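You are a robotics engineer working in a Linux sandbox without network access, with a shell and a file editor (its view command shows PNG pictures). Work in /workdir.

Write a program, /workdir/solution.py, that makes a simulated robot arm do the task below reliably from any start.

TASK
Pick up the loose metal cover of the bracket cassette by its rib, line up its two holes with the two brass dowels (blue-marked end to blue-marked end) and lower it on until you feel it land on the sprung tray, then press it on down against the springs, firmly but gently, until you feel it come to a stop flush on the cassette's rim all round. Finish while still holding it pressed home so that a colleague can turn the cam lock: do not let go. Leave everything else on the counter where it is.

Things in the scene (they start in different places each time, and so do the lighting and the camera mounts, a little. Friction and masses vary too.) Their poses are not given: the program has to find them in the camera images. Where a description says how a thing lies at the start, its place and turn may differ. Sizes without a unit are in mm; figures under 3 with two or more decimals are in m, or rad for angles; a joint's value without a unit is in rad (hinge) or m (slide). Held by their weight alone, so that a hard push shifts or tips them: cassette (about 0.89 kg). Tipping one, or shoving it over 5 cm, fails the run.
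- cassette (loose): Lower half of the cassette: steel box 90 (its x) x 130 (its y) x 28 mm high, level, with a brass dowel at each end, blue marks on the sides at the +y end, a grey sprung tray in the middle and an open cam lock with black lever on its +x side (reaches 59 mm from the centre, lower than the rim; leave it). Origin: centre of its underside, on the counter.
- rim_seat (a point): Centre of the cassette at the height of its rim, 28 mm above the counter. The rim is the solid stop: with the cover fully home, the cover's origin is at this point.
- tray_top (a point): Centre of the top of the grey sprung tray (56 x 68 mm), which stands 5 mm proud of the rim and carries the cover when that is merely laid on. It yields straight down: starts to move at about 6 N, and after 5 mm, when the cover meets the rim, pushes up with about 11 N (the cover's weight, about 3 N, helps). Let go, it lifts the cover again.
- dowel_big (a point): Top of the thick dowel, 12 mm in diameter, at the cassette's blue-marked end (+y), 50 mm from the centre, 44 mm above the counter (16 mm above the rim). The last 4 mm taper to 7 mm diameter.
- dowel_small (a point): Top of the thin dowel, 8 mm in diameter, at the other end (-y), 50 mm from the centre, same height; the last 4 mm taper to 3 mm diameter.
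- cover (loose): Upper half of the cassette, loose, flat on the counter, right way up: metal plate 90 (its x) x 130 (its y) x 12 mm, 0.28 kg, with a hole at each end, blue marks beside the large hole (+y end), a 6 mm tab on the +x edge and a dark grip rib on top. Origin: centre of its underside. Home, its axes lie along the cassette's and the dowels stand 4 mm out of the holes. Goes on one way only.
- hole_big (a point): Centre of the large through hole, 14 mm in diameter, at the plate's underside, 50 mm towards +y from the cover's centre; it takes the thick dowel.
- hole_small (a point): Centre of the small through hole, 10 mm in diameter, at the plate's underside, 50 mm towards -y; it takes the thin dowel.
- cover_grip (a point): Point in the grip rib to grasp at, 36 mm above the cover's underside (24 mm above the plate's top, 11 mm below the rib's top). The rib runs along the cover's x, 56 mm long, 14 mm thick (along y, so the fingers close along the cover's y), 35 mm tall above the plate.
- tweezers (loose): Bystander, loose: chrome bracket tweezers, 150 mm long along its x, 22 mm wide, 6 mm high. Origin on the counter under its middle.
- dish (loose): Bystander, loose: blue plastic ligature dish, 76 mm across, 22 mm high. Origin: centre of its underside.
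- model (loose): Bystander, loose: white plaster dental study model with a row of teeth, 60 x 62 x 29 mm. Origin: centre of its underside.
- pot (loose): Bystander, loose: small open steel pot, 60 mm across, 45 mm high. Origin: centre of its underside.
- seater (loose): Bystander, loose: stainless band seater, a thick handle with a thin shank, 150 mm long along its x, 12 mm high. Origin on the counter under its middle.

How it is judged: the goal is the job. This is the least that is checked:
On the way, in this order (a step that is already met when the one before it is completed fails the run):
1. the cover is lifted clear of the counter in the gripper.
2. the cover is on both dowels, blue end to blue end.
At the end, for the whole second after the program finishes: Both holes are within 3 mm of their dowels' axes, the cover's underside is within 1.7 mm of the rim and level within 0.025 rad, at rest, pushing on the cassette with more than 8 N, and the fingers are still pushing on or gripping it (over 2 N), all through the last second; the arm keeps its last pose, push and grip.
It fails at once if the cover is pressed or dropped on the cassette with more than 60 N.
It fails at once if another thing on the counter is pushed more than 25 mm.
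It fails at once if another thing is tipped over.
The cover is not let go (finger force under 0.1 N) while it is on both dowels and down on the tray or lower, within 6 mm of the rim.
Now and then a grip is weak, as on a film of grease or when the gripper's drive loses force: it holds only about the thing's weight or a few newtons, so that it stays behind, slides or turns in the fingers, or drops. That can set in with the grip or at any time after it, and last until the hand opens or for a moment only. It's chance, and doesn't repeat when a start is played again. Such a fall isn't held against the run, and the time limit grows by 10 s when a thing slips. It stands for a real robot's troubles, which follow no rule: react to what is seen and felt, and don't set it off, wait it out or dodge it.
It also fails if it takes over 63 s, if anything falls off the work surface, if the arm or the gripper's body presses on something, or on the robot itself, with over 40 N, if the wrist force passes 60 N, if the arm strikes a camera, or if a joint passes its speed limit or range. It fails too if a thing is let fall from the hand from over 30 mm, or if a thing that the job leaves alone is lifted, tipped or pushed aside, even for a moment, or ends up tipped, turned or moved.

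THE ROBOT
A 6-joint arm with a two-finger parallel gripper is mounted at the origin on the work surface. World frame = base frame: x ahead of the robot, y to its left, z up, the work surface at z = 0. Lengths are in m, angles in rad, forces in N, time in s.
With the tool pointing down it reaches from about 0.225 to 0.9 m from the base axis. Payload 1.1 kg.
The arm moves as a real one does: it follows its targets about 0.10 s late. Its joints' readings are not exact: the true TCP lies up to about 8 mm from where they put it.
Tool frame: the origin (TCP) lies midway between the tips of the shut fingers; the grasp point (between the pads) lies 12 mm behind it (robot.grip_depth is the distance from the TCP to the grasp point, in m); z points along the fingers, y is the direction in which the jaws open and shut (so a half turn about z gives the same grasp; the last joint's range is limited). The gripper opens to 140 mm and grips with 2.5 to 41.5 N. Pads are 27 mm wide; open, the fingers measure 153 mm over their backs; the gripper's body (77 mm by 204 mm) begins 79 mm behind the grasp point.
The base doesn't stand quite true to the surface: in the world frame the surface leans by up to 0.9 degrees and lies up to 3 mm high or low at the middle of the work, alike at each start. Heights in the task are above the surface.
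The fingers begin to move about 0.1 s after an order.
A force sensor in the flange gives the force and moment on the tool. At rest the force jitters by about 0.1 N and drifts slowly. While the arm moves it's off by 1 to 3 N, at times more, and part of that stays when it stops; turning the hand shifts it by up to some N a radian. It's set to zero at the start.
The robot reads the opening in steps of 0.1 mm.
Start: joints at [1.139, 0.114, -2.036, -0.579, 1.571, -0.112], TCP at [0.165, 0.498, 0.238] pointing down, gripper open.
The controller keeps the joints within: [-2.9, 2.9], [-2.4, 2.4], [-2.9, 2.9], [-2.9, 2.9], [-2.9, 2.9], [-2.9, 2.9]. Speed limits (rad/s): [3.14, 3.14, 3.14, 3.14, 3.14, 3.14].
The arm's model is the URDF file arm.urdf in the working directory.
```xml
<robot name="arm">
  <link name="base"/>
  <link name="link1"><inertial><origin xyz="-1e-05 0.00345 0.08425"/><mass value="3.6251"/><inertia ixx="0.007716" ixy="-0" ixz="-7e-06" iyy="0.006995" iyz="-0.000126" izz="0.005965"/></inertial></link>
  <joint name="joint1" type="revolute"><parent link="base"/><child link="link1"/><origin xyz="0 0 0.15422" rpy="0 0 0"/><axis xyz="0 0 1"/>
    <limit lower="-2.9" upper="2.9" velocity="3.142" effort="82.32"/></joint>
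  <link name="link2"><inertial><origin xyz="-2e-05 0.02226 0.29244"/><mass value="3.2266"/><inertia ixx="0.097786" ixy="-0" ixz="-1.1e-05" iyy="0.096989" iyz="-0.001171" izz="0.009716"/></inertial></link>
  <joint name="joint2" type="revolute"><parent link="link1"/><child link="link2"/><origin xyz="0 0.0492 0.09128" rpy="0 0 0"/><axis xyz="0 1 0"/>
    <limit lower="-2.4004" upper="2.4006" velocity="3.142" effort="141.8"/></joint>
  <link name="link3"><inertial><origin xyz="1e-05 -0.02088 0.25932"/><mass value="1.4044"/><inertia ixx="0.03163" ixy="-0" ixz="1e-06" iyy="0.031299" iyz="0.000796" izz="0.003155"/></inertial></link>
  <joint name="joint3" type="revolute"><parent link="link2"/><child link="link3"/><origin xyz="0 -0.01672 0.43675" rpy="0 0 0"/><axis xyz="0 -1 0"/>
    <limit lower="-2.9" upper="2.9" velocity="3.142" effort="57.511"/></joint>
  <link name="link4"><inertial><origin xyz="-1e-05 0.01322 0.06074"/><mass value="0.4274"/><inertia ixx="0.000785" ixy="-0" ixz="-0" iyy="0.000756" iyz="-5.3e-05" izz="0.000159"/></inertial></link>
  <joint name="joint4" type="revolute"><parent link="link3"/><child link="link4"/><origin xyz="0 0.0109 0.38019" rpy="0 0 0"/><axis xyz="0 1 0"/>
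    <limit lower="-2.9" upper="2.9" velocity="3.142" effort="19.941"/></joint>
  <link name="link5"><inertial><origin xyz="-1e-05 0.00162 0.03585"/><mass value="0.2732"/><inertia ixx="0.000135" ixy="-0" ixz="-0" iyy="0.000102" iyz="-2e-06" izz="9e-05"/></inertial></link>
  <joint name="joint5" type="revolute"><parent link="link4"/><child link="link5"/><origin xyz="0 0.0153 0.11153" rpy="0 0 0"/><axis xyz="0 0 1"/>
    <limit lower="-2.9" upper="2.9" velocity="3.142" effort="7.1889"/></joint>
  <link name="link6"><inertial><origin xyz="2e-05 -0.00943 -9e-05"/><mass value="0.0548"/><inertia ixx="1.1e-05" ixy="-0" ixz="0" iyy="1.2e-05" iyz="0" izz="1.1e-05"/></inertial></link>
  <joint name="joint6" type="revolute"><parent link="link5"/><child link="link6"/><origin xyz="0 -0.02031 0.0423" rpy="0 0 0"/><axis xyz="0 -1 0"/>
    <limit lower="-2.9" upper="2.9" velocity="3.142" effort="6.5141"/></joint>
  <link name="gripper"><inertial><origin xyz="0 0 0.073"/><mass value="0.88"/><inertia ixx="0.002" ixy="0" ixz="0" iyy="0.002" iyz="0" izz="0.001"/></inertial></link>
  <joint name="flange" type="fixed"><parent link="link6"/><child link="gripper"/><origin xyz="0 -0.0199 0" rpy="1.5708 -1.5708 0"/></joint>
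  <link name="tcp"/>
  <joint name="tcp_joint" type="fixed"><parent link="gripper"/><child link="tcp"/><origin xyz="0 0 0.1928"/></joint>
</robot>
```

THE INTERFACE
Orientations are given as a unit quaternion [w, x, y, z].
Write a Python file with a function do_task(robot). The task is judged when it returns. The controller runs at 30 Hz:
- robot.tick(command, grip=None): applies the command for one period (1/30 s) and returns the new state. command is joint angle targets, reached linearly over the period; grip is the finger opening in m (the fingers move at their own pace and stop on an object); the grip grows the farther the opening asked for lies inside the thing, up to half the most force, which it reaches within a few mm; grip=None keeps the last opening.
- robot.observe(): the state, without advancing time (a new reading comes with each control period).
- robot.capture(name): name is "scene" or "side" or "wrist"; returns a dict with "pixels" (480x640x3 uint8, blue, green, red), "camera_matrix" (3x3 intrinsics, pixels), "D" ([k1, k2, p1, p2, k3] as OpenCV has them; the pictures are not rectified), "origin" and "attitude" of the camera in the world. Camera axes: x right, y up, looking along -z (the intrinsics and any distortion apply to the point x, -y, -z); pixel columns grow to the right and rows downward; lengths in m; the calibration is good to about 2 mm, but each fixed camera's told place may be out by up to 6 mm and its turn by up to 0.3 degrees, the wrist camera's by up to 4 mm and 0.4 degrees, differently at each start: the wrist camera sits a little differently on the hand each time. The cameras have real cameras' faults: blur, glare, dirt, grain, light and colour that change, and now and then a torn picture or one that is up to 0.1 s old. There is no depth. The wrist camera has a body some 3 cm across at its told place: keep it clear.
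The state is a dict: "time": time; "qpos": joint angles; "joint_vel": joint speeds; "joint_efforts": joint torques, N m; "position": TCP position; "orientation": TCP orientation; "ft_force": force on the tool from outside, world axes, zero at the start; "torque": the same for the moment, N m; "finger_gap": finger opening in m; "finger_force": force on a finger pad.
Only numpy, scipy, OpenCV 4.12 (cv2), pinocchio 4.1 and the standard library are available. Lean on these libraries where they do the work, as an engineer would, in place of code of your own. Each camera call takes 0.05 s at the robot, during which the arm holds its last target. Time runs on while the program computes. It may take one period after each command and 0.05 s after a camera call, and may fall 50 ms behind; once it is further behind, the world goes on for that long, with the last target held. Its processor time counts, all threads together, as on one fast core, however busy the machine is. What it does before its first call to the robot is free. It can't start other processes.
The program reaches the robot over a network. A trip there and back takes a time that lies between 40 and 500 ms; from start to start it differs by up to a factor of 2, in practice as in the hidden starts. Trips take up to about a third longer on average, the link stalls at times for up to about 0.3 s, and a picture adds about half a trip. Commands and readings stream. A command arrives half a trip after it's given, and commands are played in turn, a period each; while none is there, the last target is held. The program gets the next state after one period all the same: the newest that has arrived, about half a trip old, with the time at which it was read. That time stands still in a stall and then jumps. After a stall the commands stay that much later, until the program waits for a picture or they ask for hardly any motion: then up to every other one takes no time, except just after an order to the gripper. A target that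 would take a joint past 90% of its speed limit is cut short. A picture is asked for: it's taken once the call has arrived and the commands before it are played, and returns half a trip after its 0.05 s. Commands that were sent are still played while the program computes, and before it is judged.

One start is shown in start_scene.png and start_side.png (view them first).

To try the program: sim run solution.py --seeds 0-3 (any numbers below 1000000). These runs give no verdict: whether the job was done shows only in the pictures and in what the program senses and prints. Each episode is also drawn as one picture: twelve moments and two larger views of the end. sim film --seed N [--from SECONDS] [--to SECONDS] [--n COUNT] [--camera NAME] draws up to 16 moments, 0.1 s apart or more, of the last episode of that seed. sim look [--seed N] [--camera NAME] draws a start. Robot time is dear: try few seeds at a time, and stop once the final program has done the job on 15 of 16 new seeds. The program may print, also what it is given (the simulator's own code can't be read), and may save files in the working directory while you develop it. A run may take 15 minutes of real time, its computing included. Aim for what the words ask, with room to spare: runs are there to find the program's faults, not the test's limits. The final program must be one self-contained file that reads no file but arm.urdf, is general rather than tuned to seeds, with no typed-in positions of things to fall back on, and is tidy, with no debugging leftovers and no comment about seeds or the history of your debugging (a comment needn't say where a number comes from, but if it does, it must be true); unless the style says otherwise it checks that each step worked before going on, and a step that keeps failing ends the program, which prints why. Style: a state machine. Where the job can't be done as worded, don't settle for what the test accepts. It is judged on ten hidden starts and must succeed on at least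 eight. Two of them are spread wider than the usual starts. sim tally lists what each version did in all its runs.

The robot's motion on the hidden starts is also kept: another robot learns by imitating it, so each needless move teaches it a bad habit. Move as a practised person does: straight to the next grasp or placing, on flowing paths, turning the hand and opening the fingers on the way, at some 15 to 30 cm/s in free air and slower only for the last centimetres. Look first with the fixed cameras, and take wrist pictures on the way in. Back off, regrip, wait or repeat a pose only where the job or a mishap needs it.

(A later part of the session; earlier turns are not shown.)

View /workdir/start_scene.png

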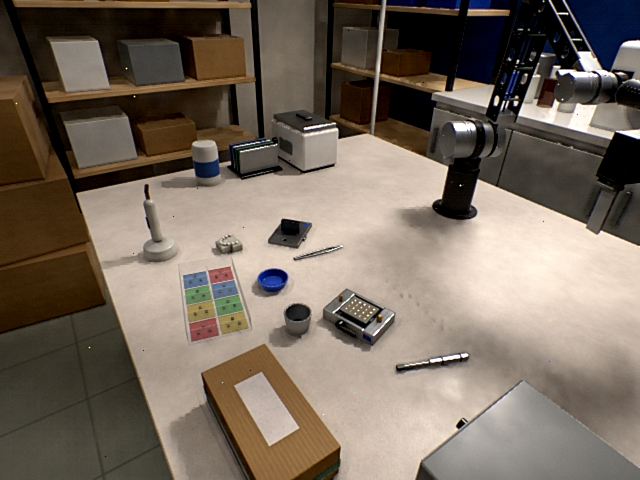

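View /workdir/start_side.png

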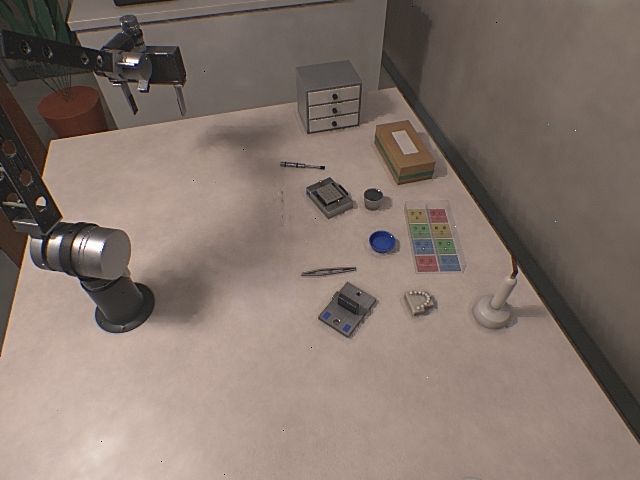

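```bash
cd /workdir; cat > dev/probe1.py <<'E'
import pickle, numpy as np, pinocchio as pin
M=pin.buildModelFromUrdf('arm.urdf');Dt=M.createData();F=M.getFrameId('tcp')
def down(y): c,s=np.cos(y),np.sin(y); return np.array([[c,s,0],[s,-c,0],[0,0,-1.]])
def ik(q,p,R):
    q=q.copy()
    for _ in range(20):
        J=pin.computeFrameJacobian(M,Dt,q,F,pin.LOCAL_WORLD_ALIGNED);pin.framesForwardKinematics(M,Dt,q);T=Dt.oMf[F]
        e=np.r_[p-T.translation,pin.log3(R@T.rotation.T)]
        if np.abs(e).max()<1e-7:break
        q+=np.linalg.solve(J,e)
    return q
def do_task(robot):
    s=robot.observe();S={'q':s['qpos'].copy(),'x':np.r_[s['position'],1.251]};log=[];pics=[]
    def go(x,T,g=None):
        x=np.array(x);x0=S['x'];n=int(T*30)
        for i in range(1,n+1):
            t=i/n;u=t**3*(10-15*t+6*t*t);xx=x0+(x-x0)*u
            S['q']=ik(S['q'],xx[:3],down(xx[3]));log.append((xx,robot.tick(S['q'],g)))
        S['x']=x
    def pic(n='wrist'):
        go(S['x'],0.2);c=robot.capture(n);c['s']=robot.observe();pics.append(c)
    go([0.56,0.175,0.15,0.43],2,0.05);pic()
    go([0.54,0.165,0.07,0.43],0.8);pic()
    go([0.55,0.11,0.07,1.6],1.2);pic()
    go([0.62,0.21,0.09,2.9],1.2);pic()
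    go([0.626,-0.10,0.14,-1.57],3);pic()
    go([0.626,-0.09,0.07,-1.57],0.8);pic()
    go([0.626,-0.122,0.07,-1.57],0.5);pic()
    go([0.626,-0.122,0.026,-1.57],0.8);pic()
    go(S['x'],1.0,0.0);pic()
    go([0.626,-0.122,0.10,-1.57],1);pic()
    go([0.56,0.05,0.12,0.43],2);pic()
    go([0.52,0.155,0.10,0.43],1);pic()
    go([0.545,0.167,0.085,0.43],.6);pic()
    go([0.594,0.19,0.085,0.43],.6);pic()
    go([0.56,0.0,0.12,-2.75],3);pic();print(S['q'])
    go([0.56,0.0,0.12,2.72],4.5);pic();print(S['q'])
    pickle.dump((log,pics),open('data/probe1.pkl','wb'))
E
sim run dev/probe1.py --seeds 0; python - <<'E'
import pickle,cv2,numpy as np
log,pics=pickle.load(open('data/probe1.pkl','rb'))
ims=[p['pixels'] for p in pics]
cv2.imwrite('pics/w.png',np.vstack([np.hstack(ims[i*3:i*3+3]) for i in range(5)]))
for x,s in log[::8]: print(np.round(x,3),round(s['time'],2),np.round(s['position']-x[:3],4),np.round(s['ft_force'],1),np.round(s['torque'],2),round(s['finger_gap'],4),round(s['finger_force'],1))
E
```

View /workdir/pics/w.png

```text
seed 0: ran (31.91 s)
  peaks (forces smoothed over 0.04 s; joint_speed as a share of its limit): {'wrist_N': 0.83, 'joint_speed': 0.79}
  printed:
    [-0.10497866  0.38835376 -2.07781638 -0.89537207  1.57079956  2.64501767]
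    [-0.10497868  0.38835448 -2.07781704 -0.89537633  1.57079982 -2.82498235]
seed 0 drawn, picture: /workdir/pics/film_21_0.png
1 run
[0.165 0.498 0.238 1.251] 0.0 [-0.  0.  0.] [0. 0. 0.] [-0. -0.  0.] 0.1396 0.0
[0.175 0.489 0.235 1.229] 0.25 [-0.0102  0.0079  0.0021] [-0.6 -0.  -0.2] [0.01 0.03 0.  ] 0.1261 0.0
[0.221 0.452 0.225 1.135] 0.53 [-0.038   0.0311  0.0085] [-1.   0.9 -1.6] [0.04 0.06 0.  ] 0.0674 0.0
[0.302 0.386 0.207 0.966] 0.79 [-0.0644  0.0528  0.0145] [-0.8  1.3 -1.1] [ 0.02  0.02 -0.01] 0.0501 0.0
[0.399 0.306 0.186 0.764] 1.05 [-0.081   0.0666  0.0195] [1.1 0.1 0.2] [-0.01 -0.04 -0.  ] 0.05 0.0
[0.487 0.235 0.166 0.583] 1.32 [-0.0692  0.0551  0.0154] [ 0.8 -1.  -0.6] [-0.07 -0.09 -0.01] 0.05 0.0
[0.542 0.19  0.154 0.468] 1.59 [-0.0423  0.0328  0.009 ] [ 2.7 -0.5  0.5] [-0.1  -0.14 -0.03] 0.05 0.0
[0.56  0.175 0.15  0.431] 1.86 [-0.0123  0.0085  0.0023] [ 4.4 -3.5 -0.6] [-0.11 -0.16 -0.02] 0.05 0.0
[0.56  0.175 0.15  0.43 ] 2.12 [-0.0004  0.0003  0.0003] [ 2.7 -2.  -1.1] [-0.09 -0.13 -0.02] 0.05 0.0
[0.557 0.173 0.138 0.43 ] 2.58 [0.0029 0.0018 0.012 ] [ 3.3 -1.7 -0.8] [-0.08 -0.12 -0.03] 0.05 0.0
[0.546 0.168 0.092 0.43 ] 2.84 [0.0098 0.0047 0.0361] [ 3.4 -2.6  0.3] [-0.09 -0.12 -0.03] 0.05 0.0
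[0.54  0.165 0.07  0.43 ] 3.12 [0.0022 0.0013 0.0101] [ 3.8 -2.3 -1.3] [-0.1  -0.12 -0.03] 0.05 0.0
[0.54  0.165 0.07  0.43 ] 3.58 [0.0002 0.0001 0.0001] [ 2.7 -2.   0.1] [-0.08 -0.09 -0.03] 0.05 0.0
[0.541 0.159 0.07  0.551] 3.84 [-0.0008  0.0053  0.0001] [ 3.  -2.2  0.1] [-0.08 -0.12 -0.03] 0.05 0.0
[0.544 0.14  0.07  0.954] 4.11 [-0.0026  0.0146  0.    ] [ 3.3 -1.3  0.4] [-0.05 -0.1  -0.03] 0.05 0.0
[0.548 0.119 0.07  1.401] 4.38 [-0.0025  0.0144  0.0001] [-0.6  1.6  0.1] [ 0.   -0.02 -0.01] 0.05 0.0
[0.55  0.11  0.07  1.594] 4.63 [-0.0009  0.0053  0.0001] [-1.1  0.7 -0.5] [-0.01  0.06  0.  ] 0.05 0.0
[0.55 0.11 0.07 1.6 ] 4.9 [ 0.0001 -0.      0.    ] [-2.1  0.4 -0.4] [-0.    0.09  0.  ] 0.05 0.0
[0.554 0.115 0.071 1.67 ] 5.38 [-0.0037 -0.0054 -0.0011] [-2.5  0.8 -0.3] [ 0.01  0.08 -0.01] 0.05 0.0
[0.574 0.145 0.077 2.051] 5.64 [-0.0163 -0.0241 -0.004 ] [-4.5 -0.7 -0.3] [-0.04  0.12 -0.  ] 0.05 0.0
[0.602 0.185 0.085 2.572] 5.91 [-0.0197 -0.0293 -0.0049] [-4.4 -2.4  0.5] [-0.06  0.19  0.  ] 0.05 0.0
[0.618 0.208 0.09  2.872] 6.17 [-0.0095 -0.0147 -0.0021] [-7.2 -3.7  1.9] [-0.1   0.22 -0.02] 0.05 0.0
[0.62 0.21 0.09 2.9 ] 6.44 [-0.0002 -0.0012  0.0004] [-7.  -4.3 -0.3] [-0.16  0.22 -0.03] 0.05 0.0
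[0.62  0.21  0.09  2.893] 6.91 [-0.      0.0003 -0.    ] [-7.3 -4.1 -0.1] [-0.16  0.26 -0.03] 0.05 0.0
[0.62  0.203 0.091 2.793] 7.17 [-0.0001  0.007  -0.0012] [-7.2 -3.5  0.2] [-0.13  0.25 -0.03] 0.05 0.0
[0.621 0.183 0.094 2.512] 7.44 [-0.0002  0.0163 -0.003 ] [-6.9 -2.4 -0.9] [-0.13  0.22 -0.02] 0.05 0.0
[0.621 0.15  0.1   2.034] 7.71 [-0.0005  0.0259 -0.0046] [-6.1 -0.3 -0.6] [-0.05  0.19 -0.01] 0.05 0.0
[0.622 0.106 0.107 1.394] 7.97 [-0.0002  0.0335 -0.0055] [-4.5 -0.2 -0.5] [-0.01  0.11  0.  ] 0.05 0.0
[0.623 0.055 0.115 0.665] 8.23 [-0.0002  0.0388 -0.0063] [-0.3  0.3  1.2] [-0.02 -0.    0.  ] 0.05 0.0
[ 0.624  0.004  0.123 -0.064] 8.5 [-0.      0.0381 -0.0061] [ 3.2 -1.2 -0.3] [-0.07 -0.13 -0.04] 0.05 0.0
[ 0.625 -0.04   0.13  -0.704] 8.78 [-0.001   0.0315 -0.006 ] [ 7.2 -5.9 -0.3] [-0.22 -0.16 -0.07] 0.05 0.0
[ 0.625 -0.073  0.136 -1.182] 9.04 [-0.0008  0.0232 -0.0047] [ 2.1 -9.2  0.9] [-0.33 -0.11 -0.09] 0.05 0.0
[ 0.626 -0.093  0.139 -1.463] 9.3 [-0.0005  0.0141 -0.0032] [  0.9 -10.5  -1. ] [-0.39 -0.05 -0.1 ] 0.05 0.0
[ 0.626 -0.1    0.14  -1.563] 9.57 [-0.0003  0.0051 -0.0017] [ -0.1 -10.7   0.1] [-0.4   0.02 -0.1 ] 0.05 0.0
[ 0.626 -0.1    0.14  -1.57 ] 9.84 [-0.0001  0.0008 -0.0006] [ -0.2 -10.6   0.5] [-0.39 -0.01 -0.1 ] 0.05 0.0
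[ 0.626 -0.099  0.135 -1.57 ] 10.3 [-0.     -0.0006  0.0045] [ -0.5 -10.9   0.5] [-0.41  0.03 -0.09] 0.05 0.0
[ 0.626 -0.094  0.1   -1.57 ] 10.57 [ 0.0013 -0.0055  0.0304] [ -0.3 -11.5   1. ] [-0.41  0.01 -0.1 ] 0.05 0.0
[ 0.626 -0.09   0.071 -1.57 ] 10.83 [-0.0004 -0.0034  0.0162] [ -1.  -11.   -0.6] [-0.39  0.01 -0.08] 0.05 0.0
[ 0.626 -0.09   0.07  -1.57 ] 11.1 [-0.0003 -0.0004 -0.0004] [ -0.6 -11.3  -0.6] [-0.39  0.02 -0.09] 0.05 0.0
[ 0.626 -0.104  0.07  -1.57 ] 11.57 [0.0001 0.0139 0.    ] [ -1.  -10.   -0.7] [-0.34  0.03 -0.1 ] 0.05 0.0
[ 0.626 -0.122  0.07  -1.57 ] 11.82 [0.0002 0.0106 0.0008] [ -1.3 -11.    0.3] [-0.4   0.01 -0.08] 0.05 0.0
[ 0.626 -0.122  0.07  -1.57 ] 12.29 [-0.0002 -0.0005  0.0002] [ -0.5 -10.4  -0.5] [-0.38  0.01 -0.1 ] 0.05 0.0
[ 0.626 -0.122  0.055 -1.57 ] 12.56 [ 0.0001 -0.0005  0.0134] [-0.4 -9.6  0.1] [-0.37  0.02 -0.08] 0.05 0.0
[ 0.626 -0.122  0.031 -1.57 ] 12.81 [ 0.0004 -0.0002  0.0179] [-0.4 -9.6  0.1] [-0.4   0.02 -0.09] 0.05 0.0
[ 0.626 -0.122  0.026 -1.57 ] 13.08 [-0.0005  0.0001  0.0006] [  0.4 -10.1   0.4] [-0.39 -0.   -0.08] 0.05 0.0
[ 0.626 -0.122  0.026 -1.57 ] 13.54 [-0.0001  0.     -0.0003] [ -0.9 -10.8   0.2] [-0.4   0.02 -0.1 ] 0.05 0.0
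[ 0.626 -0.122  0.026 -1.57 ] 13.82 [-0.      0.     -0.0001] [ -0.3 -10.7   0.1] [-0.4   0.03 -0.11] 0.0139 0.0
[ 0.626 -0.122  0.026 -1.57 ] 14.07 [ 0.  0. -0.] [ -0.7 -10.4   0.1] [-0.4   0.02 -0.1 ] 0.0004 0.0
[ 0.626 -0.122  0.026 -1.57 ] 14.35 [0. 0. 0.] [ -0.7 -10.6   0.3] [-0.39  0.01 -0.08] 0.0004 0.0
[ 0.626 -0.122  0.026 -1.57 ] 14.61 [0. 0. 0.] [ -0.7 -10.5   0.2] [-0.4   0.02 -0.1 ] 0.0004 0.0
[ 0.626 -0.122  0.035 -1.57 ] 15.08 [ 0.0002 -0.     -0.0084] [ -1.1 -10.    0.1] [-0.39  0.02 -0.1 ] 0.0004 0.0
[ 0.626 -0.122  0.068 -1.57 ] 15.35 [-0.0011  0.0003 -0.0253] [ -0.3 -11.2  -1.9] [-0.41  0.03 -0.1 ] 0.0004 0.0
[ 0.626 -0.122  0.096 -1.57 ] 15.6 [ 0.0002 -0.0001 -0.0188] [  0.3 -11.3   0.2] [-0.39  0.02 -0.1 ] 0.0004 0.0
[ 0.626 -0.122  0.1   -1.57 ] 15.88 [ 0.0003 -0.0001 -0.0006] [ -0.5 -10.2  -0.2] [-0.38  0.03 -0.1 ] 0.0004 0.0
[ 0.626 -0.122  0.1   -1.565] 16.36 [ 0.0001 -0.0004 -0.0002] [-0.7 -9.7 -0.2] [-0.38  0.04 -0.1 ] 0.0004 0.0
[ 0.622 -0.112  0.101 -1.454] 16.62 [ 0.0038 -0.0091 -0.0011] [ -0.6 -10.1  -0.7] [-0.39  0.02 -0.09] 0.0004 0.0
[ 0.612 -0.086  0.104 -1.15 ] 16.89 [ 0.0091 -0.0236 -0.0029] [  2.1 -11.5   0. ] [-0.43 -0.03 -0.1 ] 0.0004 0.0
[ 0.597 -0.047  0.109 -0.695] 17.16 [ 0.0133 -0.0344 -0.0041] [ 1.5 -8.6  0.9] [-0.38 -0.07 -0.1 ] 0.0004 0.0
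[ 0.581 -0.005  0.114 -0.205] 17.42 [ 0.0146 -0.0376 -0.0043] [ 2.6 -7.6 -2.4] [-0.31 -0.13 -0.08] 0.0004 0.0
[0.568 0.029 0.118 0.186] 17.68 [ 0.0116 -0.0295 -0.0033] [ 2.5 -3.9 -0.1] [-0.2  -0.15 -0.05] 0.0004 0.0
[0.561 0.047 0.12  0.392] 17.96 [ 0.0057 -0.0141 -0.0015] [ 2.8 -1.6  1.3] [-0.13 -0.13 -0.04] 0.0004 0.0
[0.56 0.05 0.12 0.43] 18.23 [ 0.0011 -0.0021 -0.0001] [ 2.6 -3.8 -0.4] [-0.11 -0.11 -0.03] 0.0004 0.0
[0.56 0.05 0.12 0.43] 18.69 [ 0.0001 -0.0003  0.    ] [ 3.4 -3.1 -0. ] [-0.13 -0.14 -0.03] 0.0004 0.0
[0.552 0.072 0.116 0.43 ] 18.97 [ 0.0073 -0.019   0.0036] [ 3.7 -3.1 -0.4] [-0.15 -0.16 -0.02] 0.0004 0.0
[0.533 0.122 0.106 0.43 ] 19.23 [ 0.0142 -0.0373  0.0072] [ 2.8 -2.2  1.1] [-0.11 -0.14 -0.03] 0.0004 0.0
[0.521 0.153 0.1   0.43 ] 19.5 [ 0.0067 -0.0177  0.0044] [ 3.4 -1.6 -0.3] [-0.06 -0.12 -0.02] 0.0004 0.0
[0.52  0.155 0.1   0.43 ] 19.77 [-0.      0.      0.0003] [ 3.4 -2.2  0.1] [-0.07 -0.11 -0.03] 0.0004 0.0
[0.525 0.158 0.097 0.43 ] 20.23 [-0.0053 -0.0024  0.0031] [ 3.  -2.2  0.1] [-0.1  -0.13 -0.03] 0.0004 0.0
[0.543 0.166 0.086 0.43 ] 20.49 [-0.0122 -0.0065  0.0072] [ 2.4 -2.4 -0.4] [-0.09 -0.13 -0.04] 0.0004 0.0
[0.545 0.167 0.085 0.43 ] 20.75 [-0.0006 -0.0004 -0.0008] [ 3.2 -2.  -0. ] [-0.06 -0.15 -0.03] 0.0004 0.0
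[0.555 0.172 0.085 0.43 ] 21.22 [-0.0102 -0.0048 -0.    ] [ 3.5 -2.6  0.5] [-0.09 -0.08 -0.03] 0.0004 0.0
[0.59  0.188 0.085 0.43 ] 21.48 [-0.0234 -0.0111  0.0011] [ 2.4 -2.4 -0.2] [-0.1  -0.1  -0.02] 0.0004 0.0
[0.594 0.19  0.085 0.43 ] 21.75 [ 0.     -0.      0.0003] [ 3.9 -0.5 -0.3] [-0.05 -0.17 -0.02] 0.0004 0.0
[0.594 0.189 0.085 0.421] 22.15 [ 0.0001  0.0006 -0.0001] [ 3.1 -1.6  0. ] [-0.07 -0.14 -0.04] 0.0004 0.0
[0.593 0.184 0.086 0.336] 22.49 [ 0.001   0.0057 -0.0011] [ 3.3 -1.7 -0. ] [-0.09 -0.13 -0.03] 0.0004 0.0
[0.591 0.171 0.088 0.119] 22.76 [ 0.0027  0.0163 -0.0028] [ 3.  -1.9  0.6] [-0.07 -0.14 -0.02] 0.0004 0.0
[ 0.587  0.15   0.092 -0.237] 23.02 [ 0.0044  0.0275 -0.0052] [ 2.6 -2.8 -0.8] [-0.14 -0.15 -0.04] 0.0004 0.0
[ 0.582  0.122  0.097 -0.704] 23.29 [ 0.0061  0.037  -0.0069] [ 4.4 -3.8  0.5] [-0.16 -0.16 -0.06] 0.0004 0.0
[ 0.576  0.091  0.103 -1.226] 23.56 [ 0.0071  0.0424 -0.0078] [ 5.6 -6.5 -0.6] [-0.26 -0.16 -0.07] 0.0004 0.0
[ 0.571  0.06   0.109 -1.741] 23.81 [ 0.0076  0.0447 -0.0082] [ 4.2 -8.3 -0.6] [-0.33 -0.09 -0.09] 0.0004 0.0
[ 0.566  0.034  0.114 -2.184] 24.06 [ 0.0075  0.0417 -0.0074] [-1.1 -9.7 -1.9] [-0.4   0.01 -0.11] 0.0004 0.0
[ 0.563  0.015  0.117 -2.507] 24.36 [ 0.0054  0.029  -0.0049] [ -4.  -10.6   0.5] [-0.43  0.11 -0.1 ] 0.0004 0.0
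[ 0.561  0.004  0.119 -2.689] 24.62 [ 0.004   0.0211 -0.0035] [-3.9 -9.2  0.6] [-0.35  0.16 -0.08] 0.0004 0.0
[ 0.56   0.     0.12  -2.747] 24.89 [ 0.0018  0.0089 -0.0012] [-5.7 -7.8 -0.8] [-0.31  0.23 -0.07] 0.0004 0.0
[ 0.56  0.    0.12 -2.75] 25.16 [0.0005 0.0017 0.0001] [-5.8 -8.3  0. ] [-0.27  0.21 -0.07] 0.0004 0.0
[ 0.56   0.     0.12  -2.746] 25.73 [0.     0.0001 0.    ] [-5.9 -7.6  0.5] [-0.29  0.21 -0.06] 0.0004 0.0
[ 0.56   0.     0.12  -2.698] 26.01 [0. 0. 0.] [-5.9 -7.8  0.7] [-0.29  0.21 -0.06] 0.0004 0.0
[ 0.56   0.     0.12  -2.567] 26.27 [0. 0. 0.] [-6.3 -8.1 -0.5] [-0.28  0.21 -0.06] 0.0004 0.0
[ 0.56   0.     0.12  -2.332] 26.55 [0. 0. 0.] [-5.  -8.5 -0.8] [-0.32  0.2  -0.06] 0.0004 0.0
[ 0.56   0.     0.12  -1.987] 26.82 [0. 0. 0.] [ -5.2 -10.1   0.2] [-0.36  0.15 -0.09] 0.0004 0.0
[ 0.56   0.     0.12  -1.541] 26.92 [0. 0. 0.] [-3.4 -9.2 -0.8] [-0.37  0.13 -0.07] 0.0004 0.0
[ 0.56   0.     0.12  -1.014] 27.35 [0. 0. 0.] [-1.4 -9.8 -0.8] [-0.4   0.03 -0.08] 0.0004 0.0
[ 0.56   0.     0.12  -0.431] 27.62 [0. 0. 0.] [ 1.2 -9.1  0.4] [-0.35 -0.01 -0.07] 0.0004 0.0
[0.56  0.    0.12  0.175] 27.88 [0. 0. 0.] [ 3.2 -7.8 -0.6] [-0.27 -0.11 -0.06] 0.0004 0.0
[0.56 0.   0.12 0.77] 28.15 [0. 0. 0.] [ 5.5 -4.3 -2.4] [-0.19 -0.15 -0.05] 0.0004 0.0
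[0.56  0.    0.12  1.322] 28.41 [0. 0. 0.] [ 2.1 -2.8  0.5] [-0.08 -0.12 -0.02] 0.0004 0.0
[0.56  0.    0.12  1.801] 28.68 [0. 0. 0.] [1.1 0.6 0.4] [ 0.01 -0.02  0.  ] 0.0004 0.0
[0.56  0.    0.12  2.185] 28.95 [0. 0. 0.] [-1.5  1.4  0.2] [-0.    0.05  0.  ] 0.0004 0.0
[0.56  0.    0.12  2.462] 29.22 [0. 0. 0.] [-3.4 -1.3 -0.5] [-0.01  0.14 -0.  ] 0.0004 0.0
[0.56 0.   0.12 2.63] 29.48 [0. 0. 0.] [-5.  -0.9 -0.2] [-0.08  0.18 -0.  ] 0.0004 0.0
[0.56  0.    0.12  2.705] 29.75 [0. 0. 0.] [-6.1 -1.1  0.4] [-0.08  0.21 -0.02] 0.0004 0.0
[0.56 0.   0.12 2.72] 30.01 [0. 0. 0.] [-5.8 -2.8 -0.3] [-0.1   0.22 -0.01] 0.0004 0.0
```

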